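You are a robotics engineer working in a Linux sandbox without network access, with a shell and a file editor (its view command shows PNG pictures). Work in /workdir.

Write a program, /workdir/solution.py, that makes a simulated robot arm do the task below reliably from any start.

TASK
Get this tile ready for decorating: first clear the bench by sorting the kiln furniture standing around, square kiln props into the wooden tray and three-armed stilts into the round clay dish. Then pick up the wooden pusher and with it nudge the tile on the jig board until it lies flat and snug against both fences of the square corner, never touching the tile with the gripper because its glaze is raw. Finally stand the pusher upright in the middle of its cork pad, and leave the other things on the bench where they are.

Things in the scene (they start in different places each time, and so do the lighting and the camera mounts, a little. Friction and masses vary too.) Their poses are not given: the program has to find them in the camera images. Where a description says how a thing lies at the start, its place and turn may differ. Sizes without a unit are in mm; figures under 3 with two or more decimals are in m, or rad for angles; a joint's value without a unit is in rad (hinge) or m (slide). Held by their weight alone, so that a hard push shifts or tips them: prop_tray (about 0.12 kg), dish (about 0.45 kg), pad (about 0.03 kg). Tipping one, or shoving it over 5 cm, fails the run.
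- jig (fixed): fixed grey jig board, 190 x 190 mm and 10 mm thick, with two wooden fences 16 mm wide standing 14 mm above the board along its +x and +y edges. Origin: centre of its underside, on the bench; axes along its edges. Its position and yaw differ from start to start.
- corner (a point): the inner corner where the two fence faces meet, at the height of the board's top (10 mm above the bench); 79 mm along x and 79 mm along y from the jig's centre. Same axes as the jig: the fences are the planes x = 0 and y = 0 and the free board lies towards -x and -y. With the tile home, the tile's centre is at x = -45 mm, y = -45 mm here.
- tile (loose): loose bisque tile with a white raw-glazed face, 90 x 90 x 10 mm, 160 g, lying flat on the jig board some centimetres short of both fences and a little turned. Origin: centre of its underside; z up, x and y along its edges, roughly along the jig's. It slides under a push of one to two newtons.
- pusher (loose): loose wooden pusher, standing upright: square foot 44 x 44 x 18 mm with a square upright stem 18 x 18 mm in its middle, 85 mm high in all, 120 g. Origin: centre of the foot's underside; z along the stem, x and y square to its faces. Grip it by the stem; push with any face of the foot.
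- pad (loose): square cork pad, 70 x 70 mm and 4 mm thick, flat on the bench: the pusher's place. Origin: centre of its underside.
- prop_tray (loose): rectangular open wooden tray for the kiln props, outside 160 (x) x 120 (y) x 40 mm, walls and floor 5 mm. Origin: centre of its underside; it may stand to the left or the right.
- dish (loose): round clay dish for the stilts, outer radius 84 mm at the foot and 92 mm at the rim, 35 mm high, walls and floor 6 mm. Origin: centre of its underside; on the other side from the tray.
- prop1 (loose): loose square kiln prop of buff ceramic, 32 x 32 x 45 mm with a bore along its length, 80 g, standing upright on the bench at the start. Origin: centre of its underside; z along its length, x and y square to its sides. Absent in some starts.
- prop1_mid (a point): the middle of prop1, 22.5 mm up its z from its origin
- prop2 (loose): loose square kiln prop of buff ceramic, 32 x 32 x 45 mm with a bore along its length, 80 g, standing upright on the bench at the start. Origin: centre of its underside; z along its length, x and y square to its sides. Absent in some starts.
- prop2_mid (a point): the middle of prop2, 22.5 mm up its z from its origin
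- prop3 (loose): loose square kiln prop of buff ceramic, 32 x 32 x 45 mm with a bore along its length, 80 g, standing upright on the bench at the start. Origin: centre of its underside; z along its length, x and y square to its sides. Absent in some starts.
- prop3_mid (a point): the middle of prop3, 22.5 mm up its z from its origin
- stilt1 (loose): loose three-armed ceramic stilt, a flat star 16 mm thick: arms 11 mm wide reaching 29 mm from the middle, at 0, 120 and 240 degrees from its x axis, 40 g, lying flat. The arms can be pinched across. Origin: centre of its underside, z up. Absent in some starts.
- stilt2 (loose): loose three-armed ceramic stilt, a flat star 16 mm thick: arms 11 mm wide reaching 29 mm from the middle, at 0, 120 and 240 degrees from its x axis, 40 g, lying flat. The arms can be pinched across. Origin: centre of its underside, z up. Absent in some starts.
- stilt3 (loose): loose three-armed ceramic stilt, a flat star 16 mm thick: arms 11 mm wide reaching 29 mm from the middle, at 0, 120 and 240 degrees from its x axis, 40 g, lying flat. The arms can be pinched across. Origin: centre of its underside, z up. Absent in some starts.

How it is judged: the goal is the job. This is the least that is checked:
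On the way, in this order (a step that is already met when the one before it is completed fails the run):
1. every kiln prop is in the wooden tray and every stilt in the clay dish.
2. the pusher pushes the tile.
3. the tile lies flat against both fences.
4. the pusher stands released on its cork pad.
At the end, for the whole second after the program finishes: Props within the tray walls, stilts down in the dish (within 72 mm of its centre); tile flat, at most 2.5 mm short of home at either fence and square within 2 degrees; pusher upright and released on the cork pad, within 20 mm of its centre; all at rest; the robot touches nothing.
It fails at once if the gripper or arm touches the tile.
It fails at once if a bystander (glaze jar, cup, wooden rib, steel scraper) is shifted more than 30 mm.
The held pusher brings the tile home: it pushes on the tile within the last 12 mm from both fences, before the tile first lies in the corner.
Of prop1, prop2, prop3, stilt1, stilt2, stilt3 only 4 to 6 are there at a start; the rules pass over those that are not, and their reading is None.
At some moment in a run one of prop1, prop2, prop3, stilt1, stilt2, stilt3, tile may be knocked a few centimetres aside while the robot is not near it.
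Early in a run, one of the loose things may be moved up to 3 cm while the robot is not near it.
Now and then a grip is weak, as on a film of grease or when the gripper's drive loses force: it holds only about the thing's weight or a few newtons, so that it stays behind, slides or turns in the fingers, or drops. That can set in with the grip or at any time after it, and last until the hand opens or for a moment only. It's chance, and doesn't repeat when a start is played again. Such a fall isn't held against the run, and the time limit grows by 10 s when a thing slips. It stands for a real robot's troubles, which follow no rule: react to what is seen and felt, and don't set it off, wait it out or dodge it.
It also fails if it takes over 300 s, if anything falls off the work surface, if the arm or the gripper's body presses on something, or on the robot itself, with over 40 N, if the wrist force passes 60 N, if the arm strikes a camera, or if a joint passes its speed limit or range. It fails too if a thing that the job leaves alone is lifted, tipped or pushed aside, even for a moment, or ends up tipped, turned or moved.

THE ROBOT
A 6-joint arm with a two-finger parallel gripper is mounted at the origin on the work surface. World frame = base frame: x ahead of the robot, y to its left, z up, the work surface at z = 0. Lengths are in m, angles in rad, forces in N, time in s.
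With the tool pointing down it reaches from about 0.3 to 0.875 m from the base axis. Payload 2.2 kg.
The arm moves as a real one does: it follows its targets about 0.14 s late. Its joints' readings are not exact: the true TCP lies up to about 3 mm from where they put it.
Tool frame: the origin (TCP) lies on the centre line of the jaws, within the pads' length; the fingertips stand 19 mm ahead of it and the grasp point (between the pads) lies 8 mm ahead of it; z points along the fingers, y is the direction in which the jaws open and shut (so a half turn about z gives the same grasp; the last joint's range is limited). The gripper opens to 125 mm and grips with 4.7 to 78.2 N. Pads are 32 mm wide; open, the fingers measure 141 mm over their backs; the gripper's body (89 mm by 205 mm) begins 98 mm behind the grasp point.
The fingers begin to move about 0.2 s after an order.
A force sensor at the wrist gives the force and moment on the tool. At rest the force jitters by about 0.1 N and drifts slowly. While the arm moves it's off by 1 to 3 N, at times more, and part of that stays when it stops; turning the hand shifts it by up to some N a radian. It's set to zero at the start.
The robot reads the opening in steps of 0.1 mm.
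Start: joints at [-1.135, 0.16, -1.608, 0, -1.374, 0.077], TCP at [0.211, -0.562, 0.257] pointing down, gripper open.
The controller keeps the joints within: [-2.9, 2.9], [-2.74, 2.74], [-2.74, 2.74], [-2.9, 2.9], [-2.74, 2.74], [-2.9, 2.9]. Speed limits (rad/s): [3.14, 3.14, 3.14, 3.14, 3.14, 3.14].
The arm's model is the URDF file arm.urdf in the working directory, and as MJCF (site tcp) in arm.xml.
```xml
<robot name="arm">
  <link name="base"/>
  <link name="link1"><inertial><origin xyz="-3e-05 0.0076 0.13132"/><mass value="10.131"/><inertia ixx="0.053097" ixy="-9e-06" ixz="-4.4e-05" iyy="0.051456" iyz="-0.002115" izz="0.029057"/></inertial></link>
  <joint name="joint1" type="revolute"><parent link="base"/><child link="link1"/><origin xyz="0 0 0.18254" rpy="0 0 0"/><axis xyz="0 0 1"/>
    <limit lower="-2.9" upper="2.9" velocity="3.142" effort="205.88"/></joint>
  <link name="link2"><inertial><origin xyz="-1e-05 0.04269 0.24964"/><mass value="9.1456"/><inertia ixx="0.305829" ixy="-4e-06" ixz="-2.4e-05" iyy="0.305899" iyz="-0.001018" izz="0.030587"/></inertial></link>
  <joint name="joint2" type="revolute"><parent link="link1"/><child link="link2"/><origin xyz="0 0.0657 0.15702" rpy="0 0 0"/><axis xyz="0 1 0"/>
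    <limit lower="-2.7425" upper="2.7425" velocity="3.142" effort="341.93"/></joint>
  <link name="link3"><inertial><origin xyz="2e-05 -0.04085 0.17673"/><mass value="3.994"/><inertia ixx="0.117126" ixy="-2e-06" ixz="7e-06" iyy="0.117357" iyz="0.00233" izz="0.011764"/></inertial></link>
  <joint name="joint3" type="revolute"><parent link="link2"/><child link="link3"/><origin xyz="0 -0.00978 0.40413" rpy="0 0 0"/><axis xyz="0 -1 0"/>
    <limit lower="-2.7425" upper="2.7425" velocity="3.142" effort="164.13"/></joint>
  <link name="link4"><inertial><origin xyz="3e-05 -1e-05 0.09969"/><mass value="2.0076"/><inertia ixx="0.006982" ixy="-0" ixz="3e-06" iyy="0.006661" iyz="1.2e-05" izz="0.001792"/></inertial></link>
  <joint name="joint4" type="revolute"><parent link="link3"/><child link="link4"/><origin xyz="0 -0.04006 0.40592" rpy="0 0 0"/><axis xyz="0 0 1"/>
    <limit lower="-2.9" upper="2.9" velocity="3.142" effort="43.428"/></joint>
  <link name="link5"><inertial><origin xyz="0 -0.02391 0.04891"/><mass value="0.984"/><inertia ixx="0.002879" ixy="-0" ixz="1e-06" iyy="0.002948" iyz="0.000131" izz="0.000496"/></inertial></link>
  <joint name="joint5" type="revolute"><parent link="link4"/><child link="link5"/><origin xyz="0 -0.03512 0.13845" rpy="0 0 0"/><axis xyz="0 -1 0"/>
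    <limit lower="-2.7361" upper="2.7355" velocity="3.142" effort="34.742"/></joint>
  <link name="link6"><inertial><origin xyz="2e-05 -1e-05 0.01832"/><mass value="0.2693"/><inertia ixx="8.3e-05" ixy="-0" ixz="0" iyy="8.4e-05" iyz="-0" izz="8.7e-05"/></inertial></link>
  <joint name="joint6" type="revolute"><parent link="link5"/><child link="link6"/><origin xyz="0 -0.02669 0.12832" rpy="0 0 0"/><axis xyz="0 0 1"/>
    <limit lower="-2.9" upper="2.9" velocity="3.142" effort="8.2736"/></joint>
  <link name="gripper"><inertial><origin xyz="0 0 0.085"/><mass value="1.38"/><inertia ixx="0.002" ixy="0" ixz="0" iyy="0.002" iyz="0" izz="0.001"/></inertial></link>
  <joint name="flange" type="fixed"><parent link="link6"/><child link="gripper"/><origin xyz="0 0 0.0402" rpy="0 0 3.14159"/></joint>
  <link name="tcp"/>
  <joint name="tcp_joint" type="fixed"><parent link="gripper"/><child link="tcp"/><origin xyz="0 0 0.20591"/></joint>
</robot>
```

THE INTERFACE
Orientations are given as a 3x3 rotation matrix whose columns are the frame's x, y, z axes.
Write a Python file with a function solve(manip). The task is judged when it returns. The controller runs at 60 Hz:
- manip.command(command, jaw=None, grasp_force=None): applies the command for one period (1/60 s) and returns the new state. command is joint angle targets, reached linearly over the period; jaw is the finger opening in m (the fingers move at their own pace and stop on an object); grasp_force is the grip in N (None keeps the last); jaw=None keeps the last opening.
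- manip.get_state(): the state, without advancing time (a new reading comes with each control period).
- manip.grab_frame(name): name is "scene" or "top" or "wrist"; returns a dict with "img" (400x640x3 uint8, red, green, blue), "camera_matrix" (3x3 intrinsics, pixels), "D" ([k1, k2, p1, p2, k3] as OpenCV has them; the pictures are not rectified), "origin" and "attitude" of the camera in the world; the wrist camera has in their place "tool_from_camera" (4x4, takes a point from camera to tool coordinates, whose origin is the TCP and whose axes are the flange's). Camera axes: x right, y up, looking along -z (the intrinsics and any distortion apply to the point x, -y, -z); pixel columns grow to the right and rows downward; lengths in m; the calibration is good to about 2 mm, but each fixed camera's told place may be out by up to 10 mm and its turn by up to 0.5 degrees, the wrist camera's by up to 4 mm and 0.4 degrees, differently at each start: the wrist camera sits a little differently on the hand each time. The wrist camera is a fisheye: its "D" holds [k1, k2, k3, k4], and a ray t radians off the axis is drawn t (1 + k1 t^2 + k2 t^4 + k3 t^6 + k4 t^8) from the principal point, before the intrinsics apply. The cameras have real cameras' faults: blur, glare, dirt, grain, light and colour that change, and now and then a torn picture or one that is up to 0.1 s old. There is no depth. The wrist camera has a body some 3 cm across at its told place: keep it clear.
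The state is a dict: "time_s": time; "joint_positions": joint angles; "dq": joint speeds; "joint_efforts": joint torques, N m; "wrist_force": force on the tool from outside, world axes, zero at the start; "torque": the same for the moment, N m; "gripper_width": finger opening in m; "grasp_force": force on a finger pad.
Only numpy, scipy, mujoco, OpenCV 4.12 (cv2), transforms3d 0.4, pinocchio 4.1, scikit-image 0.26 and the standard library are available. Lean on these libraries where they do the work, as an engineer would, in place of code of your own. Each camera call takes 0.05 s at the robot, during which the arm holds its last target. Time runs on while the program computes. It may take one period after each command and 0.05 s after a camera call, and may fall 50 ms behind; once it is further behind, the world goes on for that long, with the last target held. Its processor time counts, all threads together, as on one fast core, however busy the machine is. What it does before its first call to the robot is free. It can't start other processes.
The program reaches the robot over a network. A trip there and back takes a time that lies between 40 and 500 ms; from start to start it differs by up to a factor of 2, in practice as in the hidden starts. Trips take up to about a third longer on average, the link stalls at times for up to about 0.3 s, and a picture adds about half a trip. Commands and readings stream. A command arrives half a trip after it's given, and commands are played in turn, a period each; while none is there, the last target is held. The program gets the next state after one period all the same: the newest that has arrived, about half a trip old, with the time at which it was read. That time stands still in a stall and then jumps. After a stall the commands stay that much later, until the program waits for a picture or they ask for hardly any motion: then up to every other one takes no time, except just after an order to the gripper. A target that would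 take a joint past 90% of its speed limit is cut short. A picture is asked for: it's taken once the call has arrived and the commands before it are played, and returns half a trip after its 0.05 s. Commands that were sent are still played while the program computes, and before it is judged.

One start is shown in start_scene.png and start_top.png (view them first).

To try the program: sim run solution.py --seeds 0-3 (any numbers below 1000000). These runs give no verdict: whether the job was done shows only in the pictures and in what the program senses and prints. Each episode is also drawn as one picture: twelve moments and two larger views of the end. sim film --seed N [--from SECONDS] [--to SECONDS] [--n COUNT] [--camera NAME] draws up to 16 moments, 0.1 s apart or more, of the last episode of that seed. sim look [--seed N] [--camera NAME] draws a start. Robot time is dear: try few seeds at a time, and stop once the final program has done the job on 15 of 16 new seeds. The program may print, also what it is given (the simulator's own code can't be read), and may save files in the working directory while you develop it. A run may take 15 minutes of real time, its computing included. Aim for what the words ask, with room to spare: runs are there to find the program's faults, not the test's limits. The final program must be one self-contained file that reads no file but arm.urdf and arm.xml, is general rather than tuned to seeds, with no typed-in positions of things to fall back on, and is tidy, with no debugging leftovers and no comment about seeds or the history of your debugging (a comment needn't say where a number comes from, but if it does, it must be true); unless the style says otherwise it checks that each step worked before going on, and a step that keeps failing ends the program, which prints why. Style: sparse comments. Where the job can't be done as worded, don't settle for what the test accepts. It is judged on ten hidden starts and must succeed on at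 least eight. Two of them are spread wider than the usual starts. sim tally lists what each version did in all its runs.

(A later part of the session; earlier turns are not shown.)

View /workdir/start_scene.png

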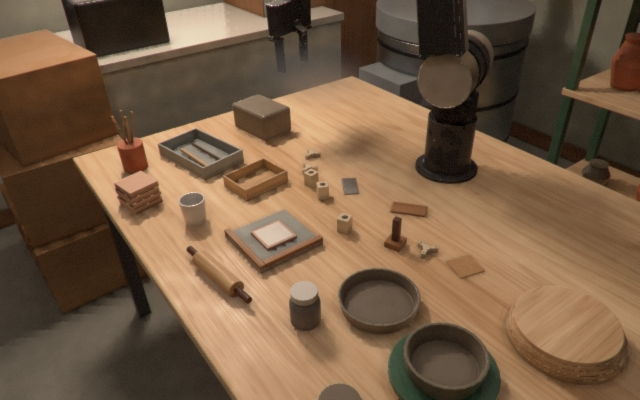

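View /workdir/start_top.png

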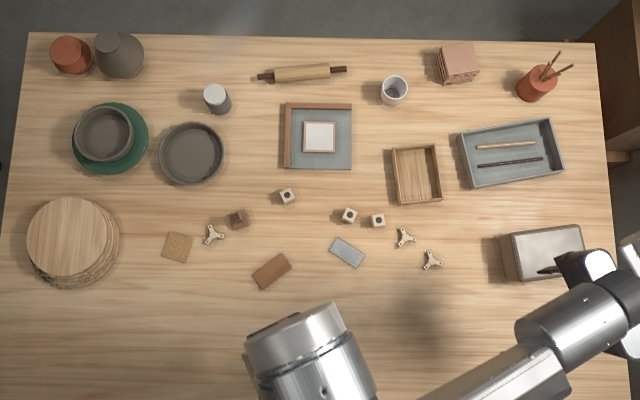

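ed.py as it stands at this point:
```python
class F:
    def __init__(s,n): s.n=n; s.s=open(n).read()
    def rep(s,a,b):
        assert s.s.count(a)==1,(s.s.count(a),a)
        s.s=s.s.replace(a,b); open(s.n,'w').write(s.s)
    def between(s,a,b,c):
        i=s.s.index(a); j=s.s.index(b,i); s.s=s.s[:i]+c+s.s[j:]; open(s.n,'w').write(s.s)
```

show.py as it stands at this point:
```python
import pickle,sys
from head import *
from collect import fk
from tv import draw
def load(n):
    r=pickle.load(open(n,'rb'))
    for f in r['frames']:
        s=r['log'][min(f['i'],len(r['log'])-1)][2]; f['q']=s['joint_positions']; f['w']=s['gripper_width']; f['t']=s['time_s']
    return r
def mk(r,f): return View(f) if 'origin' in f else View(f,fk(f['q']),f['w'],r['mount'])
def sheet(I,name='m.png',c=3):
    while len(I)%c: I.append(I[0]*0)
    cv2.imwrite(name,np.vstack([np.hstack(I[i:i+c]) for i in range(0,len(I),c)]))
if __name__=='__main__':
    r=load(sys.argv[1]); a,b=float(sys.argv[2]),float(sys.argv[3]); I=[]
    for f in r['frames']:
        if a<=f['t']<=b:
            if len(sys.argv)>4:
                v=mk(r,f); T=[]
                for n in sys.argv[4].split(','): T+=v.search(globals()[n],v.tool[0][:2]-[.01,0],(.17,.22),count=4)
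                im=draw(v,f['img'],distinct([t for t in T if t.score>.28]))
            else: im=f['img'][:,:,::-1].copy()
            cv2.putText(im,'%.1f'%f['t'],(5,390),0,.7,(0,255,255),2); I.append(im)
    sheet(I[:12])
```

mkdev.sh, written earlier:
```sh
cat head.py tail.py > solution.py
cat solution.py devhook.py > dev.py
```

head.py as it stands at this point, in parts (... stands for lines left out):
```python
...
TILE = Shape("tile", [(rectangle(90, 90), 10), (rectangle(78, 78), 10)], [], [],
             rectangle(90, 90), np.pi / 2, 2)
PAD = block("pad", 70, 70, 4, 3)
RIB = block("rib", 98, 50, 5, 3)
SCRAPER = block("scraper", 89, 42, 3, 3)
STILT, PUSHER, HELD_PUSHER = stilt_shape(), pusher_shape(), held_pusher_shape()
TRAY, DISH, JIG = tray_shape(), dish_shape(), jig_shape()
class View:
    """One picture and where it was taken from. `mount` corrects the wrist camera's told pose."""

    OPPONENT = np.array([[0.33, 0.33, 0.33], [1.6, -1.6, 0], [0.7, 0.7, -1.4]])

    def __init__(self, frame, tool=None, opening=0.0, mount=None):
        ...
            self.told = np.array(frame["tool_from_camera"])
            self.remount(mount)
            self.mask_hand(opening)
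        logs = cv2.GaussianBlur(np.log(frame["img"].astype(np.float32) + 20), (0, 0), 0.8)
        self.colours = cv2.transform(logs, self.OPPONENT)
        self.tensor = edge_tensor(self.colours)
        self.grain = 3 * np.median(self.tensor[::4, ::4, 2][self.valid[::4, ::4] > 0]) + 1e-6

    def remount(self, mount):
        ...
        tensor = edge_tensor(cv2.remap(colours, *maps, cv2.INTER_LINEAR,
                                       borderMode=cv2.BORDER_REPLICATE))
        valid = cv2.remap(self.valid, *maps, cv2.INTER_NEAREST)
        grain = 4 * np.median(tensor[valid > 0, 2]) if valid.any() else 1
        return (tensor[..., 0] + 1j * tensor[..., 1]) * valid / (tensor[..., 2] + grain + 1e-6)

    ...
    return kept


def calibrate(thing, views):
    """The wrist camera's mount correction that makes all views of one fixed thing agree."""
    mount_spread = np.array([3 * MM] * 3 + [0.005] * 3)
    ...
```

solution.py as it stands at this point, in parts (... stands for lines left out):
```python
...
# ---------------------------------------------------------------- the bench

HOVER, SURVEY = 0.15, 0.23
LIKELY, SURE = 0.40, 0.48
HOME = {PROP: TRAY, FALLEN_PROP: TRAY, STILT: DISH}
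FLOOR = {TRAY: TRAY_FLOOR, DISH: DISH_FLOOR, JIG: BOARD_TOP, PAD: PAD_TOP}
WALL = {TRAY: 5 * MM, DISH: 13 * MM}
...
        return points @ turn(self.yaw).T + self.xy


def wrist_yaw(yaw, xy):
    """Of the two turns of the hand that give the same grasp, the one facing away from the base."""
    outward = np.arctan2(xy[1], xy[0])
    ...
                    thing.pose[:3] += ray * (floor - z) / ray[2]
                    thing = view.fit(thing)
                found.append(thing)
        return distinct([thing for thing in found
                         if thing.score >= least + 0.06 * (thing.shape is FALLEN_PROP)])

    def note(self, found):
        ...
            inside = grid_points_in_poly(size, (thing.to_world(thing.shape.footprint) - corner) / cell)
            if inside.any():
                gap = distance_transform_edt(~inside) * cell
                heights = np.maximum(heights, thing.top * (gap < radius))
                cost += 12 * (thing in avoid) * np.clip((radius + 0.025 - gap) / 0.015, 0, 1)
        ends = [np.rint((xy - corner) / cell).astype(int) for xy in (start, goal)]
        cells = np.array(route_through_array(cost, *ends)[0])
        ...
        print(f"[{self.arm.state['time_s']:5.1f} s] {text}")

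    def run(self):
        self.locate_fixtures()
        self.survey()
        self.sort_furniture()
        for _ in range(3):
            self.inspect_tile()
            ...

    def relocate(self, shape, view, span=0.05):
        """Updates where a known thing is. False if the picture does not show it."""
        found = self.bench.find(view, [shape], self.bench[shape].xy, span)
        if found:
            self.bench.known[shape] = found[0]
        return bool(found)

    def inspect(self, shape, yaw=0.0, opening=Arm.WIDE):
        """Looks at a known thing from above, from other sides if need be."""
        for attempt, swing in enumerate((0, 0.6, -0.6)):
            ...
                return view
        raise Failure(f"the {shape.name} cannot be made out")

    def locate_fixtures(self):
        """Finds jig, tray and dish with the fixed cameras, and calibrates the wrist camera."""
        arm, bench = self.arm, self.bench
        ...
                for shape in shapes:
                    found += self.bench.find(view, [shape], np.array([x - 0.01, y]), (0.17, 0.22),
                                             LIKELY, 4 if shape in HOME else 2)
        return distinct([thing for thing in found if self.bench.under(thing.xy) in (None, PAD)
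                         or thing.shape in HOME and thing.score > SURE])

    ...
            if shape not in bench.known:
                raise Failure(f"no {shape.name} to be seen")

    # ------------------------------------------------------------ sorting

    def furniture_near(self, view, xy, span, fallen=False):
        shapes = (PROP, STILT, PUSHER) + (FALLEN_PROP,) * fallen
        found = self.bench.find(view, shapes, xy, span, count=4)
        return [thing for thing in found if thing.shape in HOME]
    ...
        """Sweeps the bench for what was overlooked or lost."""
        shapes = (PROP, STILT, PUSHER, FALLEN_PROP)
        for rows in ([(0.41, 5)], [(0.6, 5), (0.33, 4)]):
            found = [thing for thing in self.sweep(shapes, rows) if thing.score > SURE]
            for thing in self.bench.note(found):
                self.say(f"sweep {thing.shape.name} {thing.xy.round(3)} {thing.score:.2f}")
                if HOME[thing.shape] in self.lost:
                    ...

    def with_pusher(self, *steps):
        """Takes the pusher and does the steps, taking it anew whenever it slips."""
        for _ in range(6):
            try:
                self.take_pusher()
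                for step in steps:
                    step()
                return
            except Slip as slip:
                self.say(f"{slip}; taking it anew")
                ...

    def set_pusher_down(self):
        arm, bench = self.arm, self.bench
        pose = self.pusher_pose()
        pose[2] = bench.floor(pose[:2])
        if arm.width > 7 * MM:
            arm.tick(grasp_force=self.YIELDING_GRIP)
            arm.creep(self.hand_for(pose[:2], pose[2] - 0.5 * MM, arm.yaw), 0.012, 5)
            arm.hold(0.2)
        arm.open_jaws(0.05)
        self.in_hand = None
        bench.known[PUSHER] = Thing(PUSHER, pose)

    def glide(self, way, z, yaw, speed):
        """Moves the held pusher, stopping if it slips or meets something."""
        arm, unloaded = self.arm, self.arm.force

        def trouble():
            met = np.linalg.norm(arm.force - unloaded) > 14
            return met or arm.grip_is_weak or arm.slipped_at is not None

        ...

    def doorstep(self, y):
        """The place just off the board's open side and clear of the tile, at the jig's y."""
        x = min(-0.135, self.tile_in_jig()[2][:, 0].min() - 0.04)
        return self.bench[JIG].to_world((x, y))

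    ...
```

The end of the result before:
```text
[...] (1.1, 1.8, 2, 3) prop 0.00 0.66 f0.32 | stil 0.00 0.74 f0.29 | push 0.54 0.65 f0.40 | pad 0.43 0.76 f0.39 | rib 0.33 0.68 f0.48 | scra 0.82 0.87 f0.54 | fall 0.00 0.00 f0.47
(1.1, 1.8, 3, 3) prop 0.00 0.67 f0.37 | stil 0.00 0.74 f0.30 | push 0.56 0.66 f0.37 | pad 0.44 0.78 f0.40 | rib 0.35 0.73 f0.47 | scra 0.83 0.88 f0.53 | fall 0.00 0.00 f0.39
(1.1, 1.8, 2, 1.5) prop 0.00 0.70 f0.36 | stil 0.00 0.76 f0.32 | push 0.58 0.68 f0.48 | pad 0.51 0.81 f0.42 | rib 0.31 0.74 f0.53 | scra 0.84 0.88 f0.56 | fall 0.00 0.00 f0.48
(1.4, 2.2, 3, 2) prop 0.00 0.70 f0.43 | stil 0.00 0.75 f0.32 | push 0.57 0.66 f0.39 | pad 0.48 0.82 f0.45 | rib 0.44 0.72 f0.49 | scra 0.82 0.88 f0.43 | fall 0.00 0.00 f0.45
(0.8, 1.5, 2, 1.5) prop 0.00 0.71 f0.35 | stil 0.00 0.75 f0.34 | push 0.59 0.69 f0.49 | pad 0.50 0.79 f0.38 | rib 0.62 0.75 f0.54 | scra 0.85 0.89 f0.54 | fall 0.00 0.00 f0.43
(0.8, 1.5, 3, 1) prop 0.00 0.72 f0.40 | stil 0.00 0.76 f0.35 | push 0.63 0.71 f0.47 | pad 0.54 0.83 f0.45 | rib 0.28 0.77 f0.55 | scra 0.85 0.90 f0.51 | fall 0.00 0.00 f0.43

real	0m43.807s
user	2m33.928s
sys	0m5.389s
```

```bash
cd /workdir; python - <<'E'
from ed import F
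h=F('head.py'); t=F('tail.py')
h.rep("[[0.33, 0.33, 0.33], [1.6, -1.6, 0], [0.7, 0.7, -1.4]]","[[0.33, 0.33, 0.33], [4, -4, 0], [1.75, 1.75, -3.5]]")
h.between('        logs = cv2.Gauss','        self.tensor =','''        logs = cv2.transform(np.log(frame["img"].astype(np.float32) + 20), self.OPPONENT)
        self.colours = cv2.GaussianBlur(logs, (0, 0), 1.5)
        self.colours[..., 0] = cv2.GaussianBlur(logs[..., 0], (0, 0), 0.8)
''')
h.rep("self.grain = 3 * np","self.grain = 1.5 * np")
h.rep("grain = 4 * np.median","grain = 2.5 * np.median")
i=h.s.index("def calibrate"); h.s=h.s[:i]+'''def calibrate(things, views):
    """The correction of the wrist camera's mount that makes the views of still things agree."""
    mount_spread = np.array([3 * MM] * 3 + [0.004, 0.004, 0.008])
    pose_spread = np.array([0.01, 0.01, 0.1])
    starts = np.array([thing.pose[FLAT] for thing in things])
    state = np.zeros(6 + starts.size)
    sightings = [(view, thing, view.fit(found, [0, 1, 2, 5])) for view in views for thing in things
                 for found in view.search(thing.shape, thing.xy, 0.02, thing.pose[2], 2)[:1]]

    def residuals(values):
        for view in views:
            view.remount(values[:6] * mount_spread)
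        for thing, pose in zip(things, starts + values[6:].reshape(-1, 3) * pose_spread):
            thing.pose[FLAT] = pose
        misfits = [view.misfit(thing.pose, match) for view, thing, match in matches if match]
        return np.concatenate(misfits + [np.tile(values[:6], 8) / 2, values[6:] / 10])

    for _ in range(3):
        matches = [(view, thing, view.matches(seen, 2)) for view, thing, seen in sightings
                   if seen.score > 0.5]
        state = least_squares(residuals, state, loss="soft_l1", f_scale=0.5).x
        residuals(state)
        sightings = [(view, thing, view.fit(thing)) for view, thing, _ in sightings]
    return state[:6] * mount_spread
'''; open('head.py','w').write(h.s)
E
cat > t7.py <<'E'
from show import *
import glob,time
np.set_printoptions(precision=1,suppress=True,linewidth=150)
for g in sorted(glob.glob('data/r*')):
    r=load(g); old=r['mount']; r['mount']=np.zeros(6); fs=[f for f in r['frames'] if f['name']=='wrist'][:4]; vs=[mk(r,f) for f in fs]
    jig=vs[0].search(JIG,dict(r['things'])['jig'][:2],.05)[0]; tile=vs[0].search(TILE,jig.xy,.09,.01)[0]
    t0=time.process_time(); m=calibrate([jig,tile],vs)
    v=vs[0]; p,R=v.tool; pr=v.project(p+np.array([[.012,0,-.09]])@R.T)[0]
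    col=np.mean([f['img'][300:399,int(pr[0])-15:int(pr[0])+15].mean((1,2)) for f in fs],0); row=300+np.argmin(np.diff(col))
    print(g[6:11],old*1e3,m*1e3,[round(v.score(t),2) for v in vs for t in (jig,tile)],'body',round(row-pr[1],1),round(time.process_time()-t0,2))
E
python t7.py; cat > t8.py <<'E'
from show import *
import glob
for g in sorted(glob.glob('data/r*'))[:5]:
  r=load(g)
  for n,S in (('rib',RIB),('scraper',SCRAPER)):
    best=[]
    for f in [f for f in r['frames'] if f['name']=='wrist'][5:9]:
        v=mk(r,f); t=Thing(S,dict(r['things'])[n])
        if v.score(t)<.4: continue
        def sc(L,W,H): return v.fit(Thing(block('a',L,W,H,20),t.pose)).score
        c=[(sc(L,W,H),L,W,H) for L in ((96,98,100,102) if S is RIB else (86,88,90,92)) for W in ((48,50,52) if S is RIB else (40,42,44)) for H in (2,4,6,8)]
        best.append(tuple(round(x,2) for x in max(c)))
    print(n,best)
E
python t8.py
```

```text
20814 [ 0.6 -0.7 -1.7  1.3  0.2 -9.9] [ 0.6 -1.  -1.6  0.5  0.2 -9.7] [0.94, 0.96, 0.93, 0.97, 0.95, 0.97, 0.94, 0.97] body 4.0 1.19
21005 [ 1.5  1.3 -2.4  0.3  0.7 -8.9] [  1.7   0.2  -2.1  -2.4   0.1 -10.2] [0.94, 0.96, 0.93, 0.97, 0.93, 0.96, 0.92, 0.97] body 6.1 1.1
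21342 [ 0.9 -3.1 -5.8 -3.2 -3.7 -6.2] [ 0.  -2.9 -5.8 -2.9 -1.7 -7.9] [0.94, 0.95, 0.94, 0.96, 0.95, 0.96, 0.95, 0.96] body 1.1 1.79
22390 [  6.6  -1.4  -2.3  -0.3 -23.9   0.3] [ -1.7  -4.2  -4.2  -2.1  -4.2 -15.3] [0.91, 0.96, 0.92, 0.97, 0.93, 0.98, 0.91, 0.97] body 1.2 1.25
22483 [  3.9  -3.   -3.1   2.   -3.7 -13. ] [  3.8  -3.2  -3.    1.7  -3.6 -13.8] [0.92, 0.96, 0.95, 0.97, 0.95, 0.97, 0.95, 0.98] body 5.7 1.11
22483 [  3.9  -3.2  -3.1   1.9  -3.7 -13.7] [  3.8  -3.4  -3.    1.4  -3.5 -14.4] [0.92, 0.96, 0.95, 0.97, 0.96, 0.97, 0.95, 0.98] body 5.7 1.12
23339 [ 3.5 -3.1 -1.  -3.6 -4.6 -3.5] [ 2.9 -3.6 -1.1 -4.6 -3.2 -5.6] [0.94, 0.82, 0.95, 0.81, 0.95, 0.86, 0.93, 0.86] body 5.3 1.26
23844 [  0.4  -2.   -0.6  -1.1  -1.6 -12. ] [  0.   -2.7  -0.8  -3.1  -0.5 -12.5] [0.94, 0.95, 0.94, 0.97, 0.94, 0.96, 0.94, 0.97] body 4.9 1.08
24900 [ 1.4 -3.4  0.4 -2.2 -3.2 -7.2] [ 1.7 -4.2  0.6 -3.8 -4.1 -8.3] [0.9, 0.86, 0.92, 0.95, 0.9, 0.89, 0.89, 0.91] body 3.5 1.39
rib [(0.84, 100, 50, 2), (0.85, 102, 50, 2), (0.83, 98, 50, 4)]
scraper [(0.85, 88, 44, 4), (0.9, 88, 42, 4), (0.93, 88, 42, 4), (0.93, 86, 40, 4)]
rib [(0.8, 98, 48, 2), (0.88, 96, 50, 2), (0.88, 96, 50, 2)]
scraper [(0.88, 88, 44, 4), (0.85, 88, 44, 4), (0.92, 86, 42, 4)]
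rib [(0.86, 102, 50, 4), (0.81, 98, 50, 8), (0.83, 96, 48, 8), (0.85, 102, 50, 2)]
scraper [(0.83, 88, 42, 4), (0.87, 86, 42, 4), (0.92, 88, 42, 2), (0.57, 88, 42, 4)]
rib [(0.78, 100, 52, 6), (0.49, 98, 48, 6), (0.83, 100, 50, 4), (0.79, 100, 50, 2)]
scraper [(0.85, 92, 44, 4), (0.89, 90, 42, 4), (0.91, 88, 40, 4)]
rib [(0.89, 100, 50, 4), (0.5, 96, 48, 4), (0.85, 96, 48, 4), (0.84, 98, 48, 2)]
scraper [(0.86, 86, 40, 4), (0.9, 88, 40, 4), (0.86, 90, 40, 4), (0.51, 88, 40, 4)]
```

```bash
cd /workdir; python - <<'E'
from ed import F
h=F('head.py'); t=F('tail.py')
h.rep('"rib", 98, 50, 5, 3','"rib", 100, 50, 4, 2.5'); h.rep('"scraper", 89, 42, 3, 3','"scraper", 88, 42, 4, 3')
t.rep("LIKELY, SURE = 0.40, 0.48","FAINT, LIKELY, SURE = 0.33, 0.43, 0.50")
t.rep("HOME = {PROP","SINGLES = PUSHER, PAD, RIB, SCRAPER\nHOME = {PROP")
t.rep("(FALLEN_PROP,) * fallen","((FALLEN_PROP,) if fallen else ())")
t.rep("thing.top * (gap < radius))","thing.top * (gap < radius + 8 * MM))")
t.rep("                cost += 12 * (thing in avoid) * np.clip((radius + 0.025 - gap) / 0.015, 0, 1)","""                toll = (10 + 400 * thing.top) * (thing in avoid)
                cost += toll * np.clip((radius + 0.025 - gap) / 0.015, 0, 1)""")
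t.rep("x = min(-0.135, self.tile_in_jig()[2][:, 0].min() - 0.04)","x = min(-0.143, self.tile_in_jig()[2][:, 0].min() - 0.048)")
t.between('''        found = self.bench.find(view, [shape], self.bench[shape].xy, span)''','''    def inspect(''','''        old = self.bench[shape]
        for thing in self.bench.find(view, [shape], old.xy, span, FAINT):
            if thing.score > SURE or distance(thing.xy, old.xy) < 4 * MM:
                self.bench.known[shape] = thing
                return True
        return False

''')
t.between('''    def locate_fixtures''','''    # ------------------------------------------------------------ sorting''','''    def overview(self):
        """Finds jig, tray and dish with the fixed cameras. Returns rough sightings of the rest."""
        bench, fixtures, rough = self.bench, (JIG, TRAY, DISH), None
        for camera in ("top", "scene", "top", "scene"):
            unsure = [s for s in fixtures if s not in bench.known or bench[s].score < 0.65]
            if not unsure:
                break
            view = View(self.arm.manip.grab_frame(camera))
            for shape in unsure:
                found = bench.find(view, [shape], np.array([0.55, 0]), (0.22, 0.46), LIKELY)
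                if found and (shape not in bench.known or found[0].score > bench[shape].score):
                    bench.known[shape] = found[0]
            if rough is None:
                rough = bench.find(view, (PROP, STILT) + SINGLES, np.array([0.39, 0]), (0.18, 0.44))
        for shape in fixtures:
            if shape not in bench.known:
                raise Failure(f"no {shape.name} to be seen")
        return [thing for thing in rough if bench.under(thing.xy) is None]

    def calibrate_wrist(self):
        arm, bench = self.arm, self.bench
        views = [self.look_at(bench[JIG].xy - [0.04, 0.08], 0.0, Arm.WIDE, SURVEY + 0.02)]
        if not self.relocate(JIG, views[0]):
            views = [self.inspect(JIG)]
        if not self.find_tile(views[0]):
            self.inspect_tile()
        for yaw, y in ((-1.2, 0), (1.2, 0), (0, 0.06)):
            views.append(self.look_at(bench[JIG].xy + [0, y], yaw))
        arm.mount = calibrate([bench[JIG], bench[TILE]], views)
        self.say(f"mount {arm.mount.round(4)} {[round(v.score(bench[JIG]), 2) for v in views]}")

    def sweep(self, shapes, rows):
        """Every sighting of these shapes on a pass over the bench."""
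        found = []
        for x, stops in rows:
            side = 1 if self.arm.position[1] > 0 else -1
            for y in side * np.linspace(0.33, -0.33, stops):
                view = self.look_at((x, y), 0.0, 0.0, SURVEY)
                for shape in shapes:
                    found += self.bench.find(view, [shape], np.array([x - 0.01, y]), (0.17, 0.22),
                                             FAINT, 4)
        return found

    def survey(self, rough):
        """Finds the furniture, and for each single thing the place that most pictures agree on."""
        bench, found = self.bench, []

        def support(thing):
            return sum((other.score - 0.3) ** 2 for other in found + rough
                       if other.shape is thing.shape and distance(other.xy, thing.xy) < 0.02)

        bench.note(rough)
        for rows in ([(0.37, 6)], [(0.45, 5), (0.33, 5)]):
            found += [thing for thing in self.sweep((PROP, STILT) + SINGLES, rows)
                      if bench.under(thing.xy) in (None, PAD)]
            bench.note(distinct([thing for thing in found if thing.score > LIKELY]))
            for shape in SINGLES:
                backed = [thing for thing in found if thing.shape is shape and support(thing) > 0.06]
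                if backed:
                    bench.known[shape] = max(backed, key=lambda t: support(t) + t.score)
            if all(shape in bench.known for shape in SINGLES) and len(bench.furniture) >= 4:
                break
        self.say("seen: " + ", ".join(f"{t.shape.name} {t.xy.round(3)} {t.score:.2f}/{support(t):.2f}" for t in bench.things()))
        for shape in (PUSHER, PAD):
            if shape not in bench.known:
                raise Failure(f"no {shape.name} to be seen")

''')
t.rep('''        self.locate_fixtures()
        self.survey()
''','''        rough = self.overview()
        self.calibrate_wrist()
        self.survey(rough)
''')
t.rep('''        for _ in range(3):
            self.inspect_tile()
''','''        self.inspect(PAD)
        self.inspect_tile()
        for _ in range(3):
''')
t.rep('''            found = [thing for thing in self.sweep(shapes, rows) if thing.score > SURE]
''','''            found = distinct([thing for thing in self.sweep(shapes, rows)
                              if thing.score > least_score(thing.shape, SURE)])
''')
t.rep('''        return distinct([thing for thing in found
                         if thing.score >= least + 0.06 * (thing.shape is FALLEN_PROP)])''','''        return distinct([thing for thing in found if thing.score > least_score(thing.shape, least)])''')
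t.rep('''def wrist_yaw''','''def least_score(shape, usual):
    """A fallen prop is a plain small rectangle, which much else resembles."""
    return usual + 0.06 * (shape is FALLEN_PROP)


def wrist_yaw''')
t.rep('''        for _ in range(6):
            try:
                self.take_pusher()
                for step in steps:
                    step()
                return''','''        steps = list(steps)
        for _ in range(7):
            try:
                self.take_pusher()
                while steps:
                    steps[0]()
                    steps.pop(0)
                return''')
t.between('''        pose = self.pusher_pose()
        pose[2] = bench''','''        arm.open_jaws(0.05)''','''        if arm.width > 7 * MM:
            xy = self.pusher_pose()[:2]
            if -8 * MM < bench[JIG].gap(xy)[0] < 26 * MM:
                # The foot would stand half on the board: step off it.
                local = bench[JIG].to_local(xy)
                local[local.argmin()] = -0.127
                xy = bench[JIG].to_world(local)
                arm.move(self.hand_for(xy, self.pusher_pose()[2], arm.yaw), speed=0.05)
            arm.tick(grasp_force=self.YIELDING_GRIP)
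            arm.creep(self.hand_for(xy, bench.floor(xy) - 0.5 * MM, arm.yaw), 0.012, 5)
            arm.hold(0.2)
        else:
            xy = arm.slipped_at[:2]
''')
t.rep("Thing(PUSHER, pose)","Thing(PUSHER, np.r_[xy, bench.floor(xy), 0, 0, arm.yaw])")
E
sh mkdev.sh; time sim run dev.py --seeds 6-9
```

```bash
cd /workdir; rm -f pics/look_*; for s in $(seq 10 33); do sim look --seed $s --camera wrist; done > lk.txt; python -c "
import cv2,numpy as np
I=[]
for s,l in zip(range(10,34),open('lk.txt')):
    im=cv2.imread(l.split()[-1])[0:300,100:500].copy(); cv2.putText(im,str(s),(5,25),0,.9,(0,0,255),2); I.append(im)
cv2.imwrite('m.png',np.vstack([np.hstack(I[i:i+5]) for i in range(0,20,5)]+[np.hstack(I[20:]+[I[0]*0])]))"
```

View /workdir/m.png

```text
seed 6: ran (131.25 s, 5.56 s of it while the program computed)
  peaks (forces smoothed over 0.04 s; joint_speed as a share of its limit): {'wrist_N': 7.17, 'joint_speed': 0.41}
  printed:
    [ 12.2 s] mount [ 0.0012 -0.0036  0.0004 -0.0024 -0.0029 -0.0078] [0.9, 0.92, 0.9, 0.89]
    [ 22.3 s] seen: jig [ 0.636 -0.067] 0.90/0.00, tray [ 0.567 -0.268] 0.64/0.00, dish [0.549 0.284] 0.75/0.00, tile [ 0.644 -0.069] 0.88/0.00, pusher [0.404 0.25 ] 0.65/0.24, pad [ 0.409 -0.113] 0.49/0.09, rib [0.353 0.097] 0.70/0.43, scraper [ 0.304 -0.089] 0.93/1.27, stilt [ 0.443 -0.023] 0.78/0.87, prop [ 0.429 -0.284] 0.77/0.70, stilt [0.495 0.089] 0.75/0.65, stilt [ 0.301 -0.299] 0.74/0.25, prop [0.337 0.301] 0.71/0.32
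    [ 23.7 s] prop [0.337 0.299 0.    0.    0.    0.177] 0.60
    [ 25.9 s] width 32.0 of 32.0 force [-0.6  0.1  1. ] 12.0
    [ 34.1 s] prop is in the tray [(0.78, array([ 0.0007, -0.0007]))]
    [ 35.5 s] prop [ 0.444 -0.218  0.     0.     0.    -0.002] 0.56
    [ 38.0 s] width 32.1 of 32.0 force [-1.  -0.1  1.2] 11.9
    [ 43.5 s] prop is in the tray [(0.82, array([-0.001 , -0.0002]))]
    [ 45.2 s] stilt [ 0.302 -0.299  0.     0.     0.     0.001] 0.73
    [ 47.5 s] width 43.3 of 44.6 force [-1.1 -0.4  1.4] 11.0
    [ 55.7 s] stilt is in the dish [(0.77, array([ 0.0008, -0.0066]))]
    [ 57.2 s] stilt [ 0.495  0.089  0.     0.     0.    -0.17 ] 0.73
    [ 59.5 s] width 43.2 of 44.6 force [-0.9 -0.6  1.8] 14.3
    [ 66.3 s] stilt is in the dish [(0.74, array([0.0064, 0.0046]))]
    [ 68.2 s] stilt [ 0.442 -0.023  0.     0.     0.     0.861] 0.76
    [ 70.6 s] width 43.2 of 44.6 force [-0.7 -0.8  2.9] 14.5
    [ 77.1 s] stilt is in the dish [(0.78, array([ 0.0066, -0.003 ]))]
    [ 85.2 s] the bench is clear
    [ 92.3 s] width 17.8 of 18.0 force [-0.7 -0.1  1. ] 40.0
    [ 92.8 s] seat [ -1.8   0.9  -7.4  -9.1 -24.3  10.6] 0.68
    [ 93.8 s] in hand 1.0 0.63
    [ 97.0 s] in hand 1.1 0.67
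    [ 97.0 s] tile: 26.0 and 35.6 mm short of the fences, turned -4.8 degrees 0.50
    [102.7 s] pushed 0 4.1 [-6.6  1.2  0.2]
    [103.7 s] in hand 1.2 0.77
    [103.7 s] tile: 0.3 and 33.5 mm short of the fences, turned 0.4 degrees 0.93
    [108.8 s] pushed 1 2.0 [-2.3 -6.  -0.2]
    [109.7 s] in hand 1.3 0.68
    [109.7 s] tile: 1.2 and 0.2 mm short of the fences, turned 0.3 degrees 0.93
    [114.4 s] pushed 0 2.9 [-6.2  1.5  0.1]
    [115.3 s] in hand 1.3 0.78
    [115.3 s] tile: 0.3 and 0.0 mm short of the fences, turned 0.2 degrees 0.93
    [117.5 s] in hand 1.0 0.71
    [119.5 s] in hand 1.1 0.68
    [123.6 s] the pusher stands 0.4 mm from the middle of its pad
    [125.0 s] 2 of 2 pieces seen in the tray
    [127.7 s] 3 of 3 pieces seen in the dish
    [129.7 s] tile: 0.1 and -0.1 mm short of the fences, turned 0.2 degrees 0.90
    [129.7 s] done: furniture sorted, tile home, pusher on its pad
    data/r24900_7003.pkl
seed 7: ran (133.97 s, 5.35 s of it while the program computed)
  peaks (forces smoothed over 0.04 s; joint_speed as a share of its limit): {'wrist_N': 7.28, 'joint_speed': 0.41}
  printed:
    [ 12.1 s] mount [ 0.0008 -0.0012 -0.0013  0.0001 -0.0004 -0.0104] [0.93, 0.94, 0.94, 0.93]
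    [ 22.2 s] seen: jig [0.626 0.003] 0.93/0.00, tray [0.581 0.271] 0.80/0.00, dish [ 0.509 -0.294] 0.90/0.00, tile [0.618 0.009] 0.96/0.00, pusher [ 0.345 -0.267] 0.71/0.48, pad [0.338 0.286] 0.85/1.14, rib [0.288 0.056] 0.82/0.75, scraper [ 0.318 -0.078] 0.92/1.23, stilt [0.455 0.108] 0.78/0.91, prop [0.42  0.029] 0.76/0.56, stilt [ 0.346 -0.357] 0.76/0.40, prop [0.389 0.189] 0.72/0.41
    [ 23.6 s] stilt [ 0.345 -0.356  0.     0.     0.     0.119] 0.78
    [ 26.0 s] width 43.6 of 44.6 force [-0.1  0.1  0.4] 3.0
    [ 26.5 s] the grip feels weak
    [ 27.1 s] width 43.3 of 44.6 force [-0.3 -0.1  0.2] 10.5
    [ 33.4 s] stilt is in the dish [(0.79, array([0.0006, 0.0069]))]
    [ 35.4 s] prop [0.419 0.029 0.    0.    0.    0.282] 0.74
    [ 39.2 s] width 32.1 of 32.0 force [ 0.1 -0.2  1.4] 11.9
    [ 46.0 s] prop is in the tray [(0.86, array([0.0009, 0.0002]))]
    [ 49.5 s] no stilt there after all
    [ 50.7 s] stilt [0.404 0.083 0.    0.    0.    0.402] 0.76
    [ 53.0 s] width 43.2 of 44.6 force [-0.7 -0.3  1.7] 14.4
    [ 60.0 s] stilt is in the dish [(0.76, array([-0.0062, -0.0037]))]
    [ 62.5 s] prop [ 0.389  0.189  0.     0.     0.    -0.643] 0.72
    [ 64.8 s] width 32.0 of 32.0 force [-0.1 -0.3  1.1] 12.0
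    [ 70.8 s] prop is in the tray [(0.88, array([-0.0005,  0.0005]))]
    [ 78.4 s] the bench is clear
    [ 87.7 s] width 17.8 of 18.0 force [0.2 0.3 1.1] 40.0
    [ 88.2 s] seat [-0.4  0.7 -3.7 -9.2 -5.3  9.2] 0.72
    [ 89.3 s] in hand 0.4 0.71
    [ 92.7 s] in hand 0.5 0.77
    [ 92.7 s] tile: 43.5 and 28.9 mm short of the fences, turned 9.2 degrees 0.66
    [ 99.0 s] pushed 0 3.1 [-6.6  1.3 -0.1]
    [ 99.9 s] in hand 0.8 0.79
    [ 99.9 s] tile: 0.3 and 30.3 mm short of the fences, turned 0.2 degrees 0.96
    [105.2 s] pushed 1 2.1 [-1.8 -5.6 -0.5]
    [106.1 s] in hand 0.6 0.78
    [106.1 s] tile: 1.2 and 0.6 mm short of the fences, turned -0.5 degrees 0.94
    [111.0 s] pushed 0 3.3 [-5.9  1.3 -0.1]
    [112.0 s] in hand 0.8 0.79
    [112.0 s] tile: 1.0 and 0.0 mm short of the fences, turned 0.9 degrees 0.95
    [115.4 s] pushed 0 3.2 [-6.2  1.6 -0.5]
    [116.3 s] in hand 1.0 0.78
    [116.3 s] tile: 0.9 and 0.1 mm short of the fences, turned 0.8 degrees 0.95
    [119.9 s] in hand 0.7 0.76
    [121.7 s] in hand 1.1 0.63
    [126.0 s] the pusher stands 0.8 mm from the middle of its pad
    [127.6 s] 2 of 2 pieces seen in the tray
    [130.4 s] 2 of 2 pieces seen in the dish
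    [132.4 s] tile: 0.3 and 0.1 mm short of the fences, turned 0.3 degrees 0.95
    [132.4 s] done: furniture sorted, tile home, pusher on its pad
    data/r20814_7046.pkl
seed 8: ran (140.13 s, 5.41 s of it while the program computed)
  peaks (forces smoothed over 0.04 s; joint_speed as a share of its limit): {'wrist_N': 7.6, 'joint_speed': 0.43}
  printed:
    [ 11.8 s] mount [ 0.0012 -0.0024 -0.0016 -0.0012 -0.0005 -0.0189] [0.92, 0.94, 0.95, 0.94]
    [ 21.5 s] seen: jig [ 0.632 -0.011] 0.92/0.00, tray [ 0.573 -0.267] 0.68/0.00, dish [0.521 0.327] 0.84/0.00, tile [ 0.638 -0.018] 0.95/0.00, pusher [0.289 0.314] 0.78/0.30, pad [0.488 0.17 ] 0.76/0.55, rib [0.327 0.099] 0.82/0.80, scraper [ 0.277 -0.123] 0.91/0.95, prop [0.349 0.238] 0.82/0.65, stilt [ 0.403 -0.273] 0.79/0.78, prop [ 0.438 -0.181] 0.78/0.61, stilt [ 0.471 -0.075] 0.77/0.68, stilt [ 0.287 -0.282] 0.76/0.37, stilt [ 0.28  -0.362] 0.50/0.04
    [ 22.9 s] stilt [ 0.402 -0.272  0.     0.     0.    -0.772] 0.79
    [ 25.2 s] width 43.2 of 44.6 force [0.4 0.2 1. ] 13.7
    [ 33.5 s] stilt is in the dish [(0.8, array([ 0.001 , -0.0069]))]
    [ 35.0 s] prop [ 0.349  0.238  0.     0.     0.    -0.478] 0.75
    [ 37.1 s] width 32.1 of 32.0 force [ 0.5 -0.1  1.8] 11.9
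    [ 44.9 s] prop is in the tray [(0.85, array([-0.0009,  0.0003]))]
    [ 46.5 s] prop [ 0.437 -0.18   0.     0.     0.     0.495] 0.79
    [ 48.8 s] width 32.0 of 32.0 force [ 1.   0.3 -0.1] 2.3
    [ 49.2 s] the grip feels weak
    [ 49.9 s] width 32.0 of 32.0 force [ 0.8  0.7 -0.2] 12.0
    [ 55.7 s] prop is in the tray [(0.86, array([ 0.0003, -0.0007]))]
    [ 57.2 s] stilt [ 0.469 -0.075  0.     0.     0.     0.524] 0.78
    [ 59.5 s] width 43.2 of 44.6 force [0.9 0.5 1. ] 14.1
    [ 66.9 s] stilt is in the dish [(0.8, array([-0.0059, -0.0033]))]
    [ 69.9 s] stilt [ 0.287 -0.281  0.     0.     0.    -0.283] 0.79
    [ 72.2 s] width 43.2 of 44.6 force [0.5 0.4 2.2] 13.9
    [ 80.4 s] stilt is in the dish [(0.79, array([ 0.0068, -0.0034]))]
    [ 85.4 s] no stilt there after all
    [ 92.6 s] the bench is clear
    [100.0 s] width 17.8 of 18.0 force [ 0.4 -0.2  1.5] 40.0
    [100.4 s] seat [-0.4  1.8 -3.2 14.4 -7.6 -0.9] 0.68
    [101.4 s] in hand 0.4 0.70
    [105.4 s] in hand 2.3 0.76
    [105.4 s] tile: 29.5 and 40.3 mm short of the fences, turned -3.7 degrees 0.55
    [111.0 s] pushed 0 4.4 [-6.1 -1.3  0.3]
    [111.9 s] in hand 1.9 0.80
    [111.9 s] tile: 0.7 and 40.1 mm short of the fences, turned -0.1 degrees 0.96
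    [117.5 s] pushed 1 2.7 [ 1.2 -6.3 -1.8]
    [118.3 s] in hand 2.1 0.79
    [118.3 s] tile: 1.1 and -0.3 mm short of the fences, turned -0.3 degrees 0.95
    [123.4 s] pushed 0 3.7 [-5.5 -1.  -0.1]
    [124.3 s] in hand 1.9 0.80
    [124.3 s] tile: 0.4 and -0.0 mm short of the fences, turned -0.1 degrees 0.97
    [126.9 s] in hand 2.1 0.77
    [128.6 s] in hand 1.6 0.74
    [132.8 s] the pusher stands 0.3 mm from the middle of its pad
    [134.1 s] 3 of 3 pieces seen in the dish
    [136.8 s] 2 of 2 pieces seen in the tray
    [138.5 s] tile: 0.1 and 0.3 mm short of the fences, turned 0.0 degrees 0.96
    [138.5 s] done: furniture sorted, tile home, pusher on its pad
    data/r24336_7584.pkl
seed 9: ran (160.87 s, 5.74 s of it while the program computed)
  peaks (forces smoothed over 0.04 s; joint_speed as a share of its limit): {'wrist_N': 7.04, 'joint_speed': 0.45}
  printed:
    [ 11.8 s] mount [ 0.0011 -0.0034 -0.0008  0.0016 -0.0069 -0.0103] [0.92, 0.91, 0.93, 0.91]
    [ 21.8 s] seen: jig [ 0.652 -0.034] 0.91/0.00, tray [ 0.565 -0.251] 0.67/0.00, dish [0.615 0.253] 0.75/0.00, tile [ 0.652 -0.029] 0.95/0.00, pusher [ 0.405 -0.211] 0.73/0.49, pad [0.426 0.25 ] 0.86/1.12, rib [0.328 0.031] 0.85/0.84, scraper [ 0.285 -0.091] 0.89/0.59, prop [0.494 0.085] 0.77/0.58, stilt [ 0.478 -0.062] 0.75/0.58, stilt [0.423 0.095] 0.74/0.57, stilt [ 0.333 -0.296] 0.71/0.32, prop [0.313 0.333] 0.70/0.16, prop [ 0.406 -0.136] 0.68/0.52
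    [ 23.3 s] stilt [ 0.332 -0.296  0.     0.     0.     0.657] 0.74
    [ 25.6 s] width 43.3 of 44.6 force [-0.7  0.2  0.9] 10.7
    [ 33.7 s] stilt is in the dish [(0.81, array([0.0006, 0.0074]))]
    [ 35.3 s] prop [0.494 0.084 0.    0.    0.    0.277] 0.72
    [ 37.5 s] width 32.0 of 32.0 force [-0.4  0.5  0.9] 12.0
    [ 44.4 s] prop is in the tray [(0.79, array([ 0.0005, -0.0001]))]
    [ 46.8 s] prop [ 0.405 -0.136  0.     0.     0.    -0.438] 0.64
    [ 49.0 s] width 32.0 of 32.0 force [-0.5  0.   1.2] 12.0
    [ 55.6 s] prop is in the tray [(0.83, array([0.0003, 0.0003]))]
    [ 57.2 s] stilt [ 0.476 -0.062  0.     0.     0.     0.677] 0.74
    [ 59.6 s] width 43.3 of 44.6 force [-0.5  0.6  1.1] 10.4
    [ 66.8 s] stilt is in the dish [(0.79, array([0.0066, 0.004 ]))]
    [ 68.4 s] stilt [ 0.422  0.095  0.     0.     0.    -0.768] 0.74
    [ 70.8 s] width 43.3 of 44.6 force [-0.4 -0.2  0.2] 10.6
    [ 78.6 s] stilt is in the dish [(0.77, array([-0.0056,  0.0035]))]
    [ 80.4 s] prop [0.314 0.332 0.    0.    0.    0.734] 0.76
    [ 82.6 s] width 32.0 of 32.0 force [-1.   0.5  0.4] 12.0
    [ 90.5 s] prop is in the tray [(0.81, array([ 0.0005, -0.0009]))]
    [ 97.9 s] the bench is clear
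    [104.9 s] width 17.8 of 18.0 force [-0.2  0.6  0.5] 40.0
    [105.4 s] seat [-0.8 -0.7 -3.  -8.4 -9.  25. ] 0.68
    [106.4 s] in hand 1.2 0.65
    [108.8 s] in hand 0.4 0.67
    [108.8 s] tile: 68.8 and 6.4 mm short of the fences, turned -7.3 degrees 0.85
    [115.3 s] pushed 0 3.2 [-6.7 -0.4 -0.6]
    [116.2 s] in hand 0.8 0.66
    [116.2 s] tile: 0.7 and 4.5 mm short of the fences, turned 0.3 degrees 0.99
    [120.4 s] pushed 1 1.8 [-0.8 -5.8 -1.5]
    [121.2 s] in hand 2.5 0.58
    [121.2 s] tile: 1.2 and -2.6 mm short of the fences, turned -0.1 degrees 0.76
    [125.8 s] pushed 0 3.0 [-6.3 -0.4 -0.4]
    [126.7 s] in hand 0.9 0.66
    [126.7 s] tile: 0.6 and 0.8 mm short of the fences, turned -0.2 degrees 0.97
    [130.6 s] in hand 0.5 0.64
    [132.3 s] in hand 3.3 0.60
    [132.8 s] in hand 3.1 0.58
    [132.8 s] the pusher has moved in the fingers; taking it anew
    [138.6 s] width 17.8 of 18.0 force [-1.   0.4  0.5] 40.0
    [139.1 s] seat [-1.4  0.  -2.6  1.4  4.3 -7.8] 0.53
    [140.1 s] in hand 1.4 0.61
    [140.6 s] in hand 4.8 0.64
    [141.0 s] in hand 5.1 0.64
    [141.0 s] the pusher has moved in the fingers; taking it anew
    [146.7 s] width 17.8 of 18.0 force [-0.8  0.3  0.4] 40.0
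    [147.1 s] seat [ -1.4   0.3  -1.4  30.9  11.  -12. ] 0.55
    [148.1 s] in hand 0.7 0.64
    [148.6 s] in hand 0.7 0.63
    [149.4 s] in hand 0.8 0.63
    [153.8 s] the pusher stands 0.4 mm from the middle of its pad
    [155.1 s] 3 of 3 pieces seen in the dish
    [157.6 s] 3 of 3 pieces seen in the tray
    [159.3 s] tile: 0.2 and 0.3 mm short of the fences, turned -0.2 degrees 0.93
    [159.3 s] done: furniture sorted, tile home, pusher on its pad
    data/r22592_8634.pkl
seed 6 drawn, picture: /workdir/pics/film_20_6.png
seed 7 drawn, picture: /workdir/pics/film_20_7.png
seed 8 drawn, picture: /workdir/pics/film_20_8.png
seed 9 drawn, picture: /workdir/pics/film_20_9.png
4 run

real	2m42.518s
user	0m0.033s
sys	0m0.012s
```

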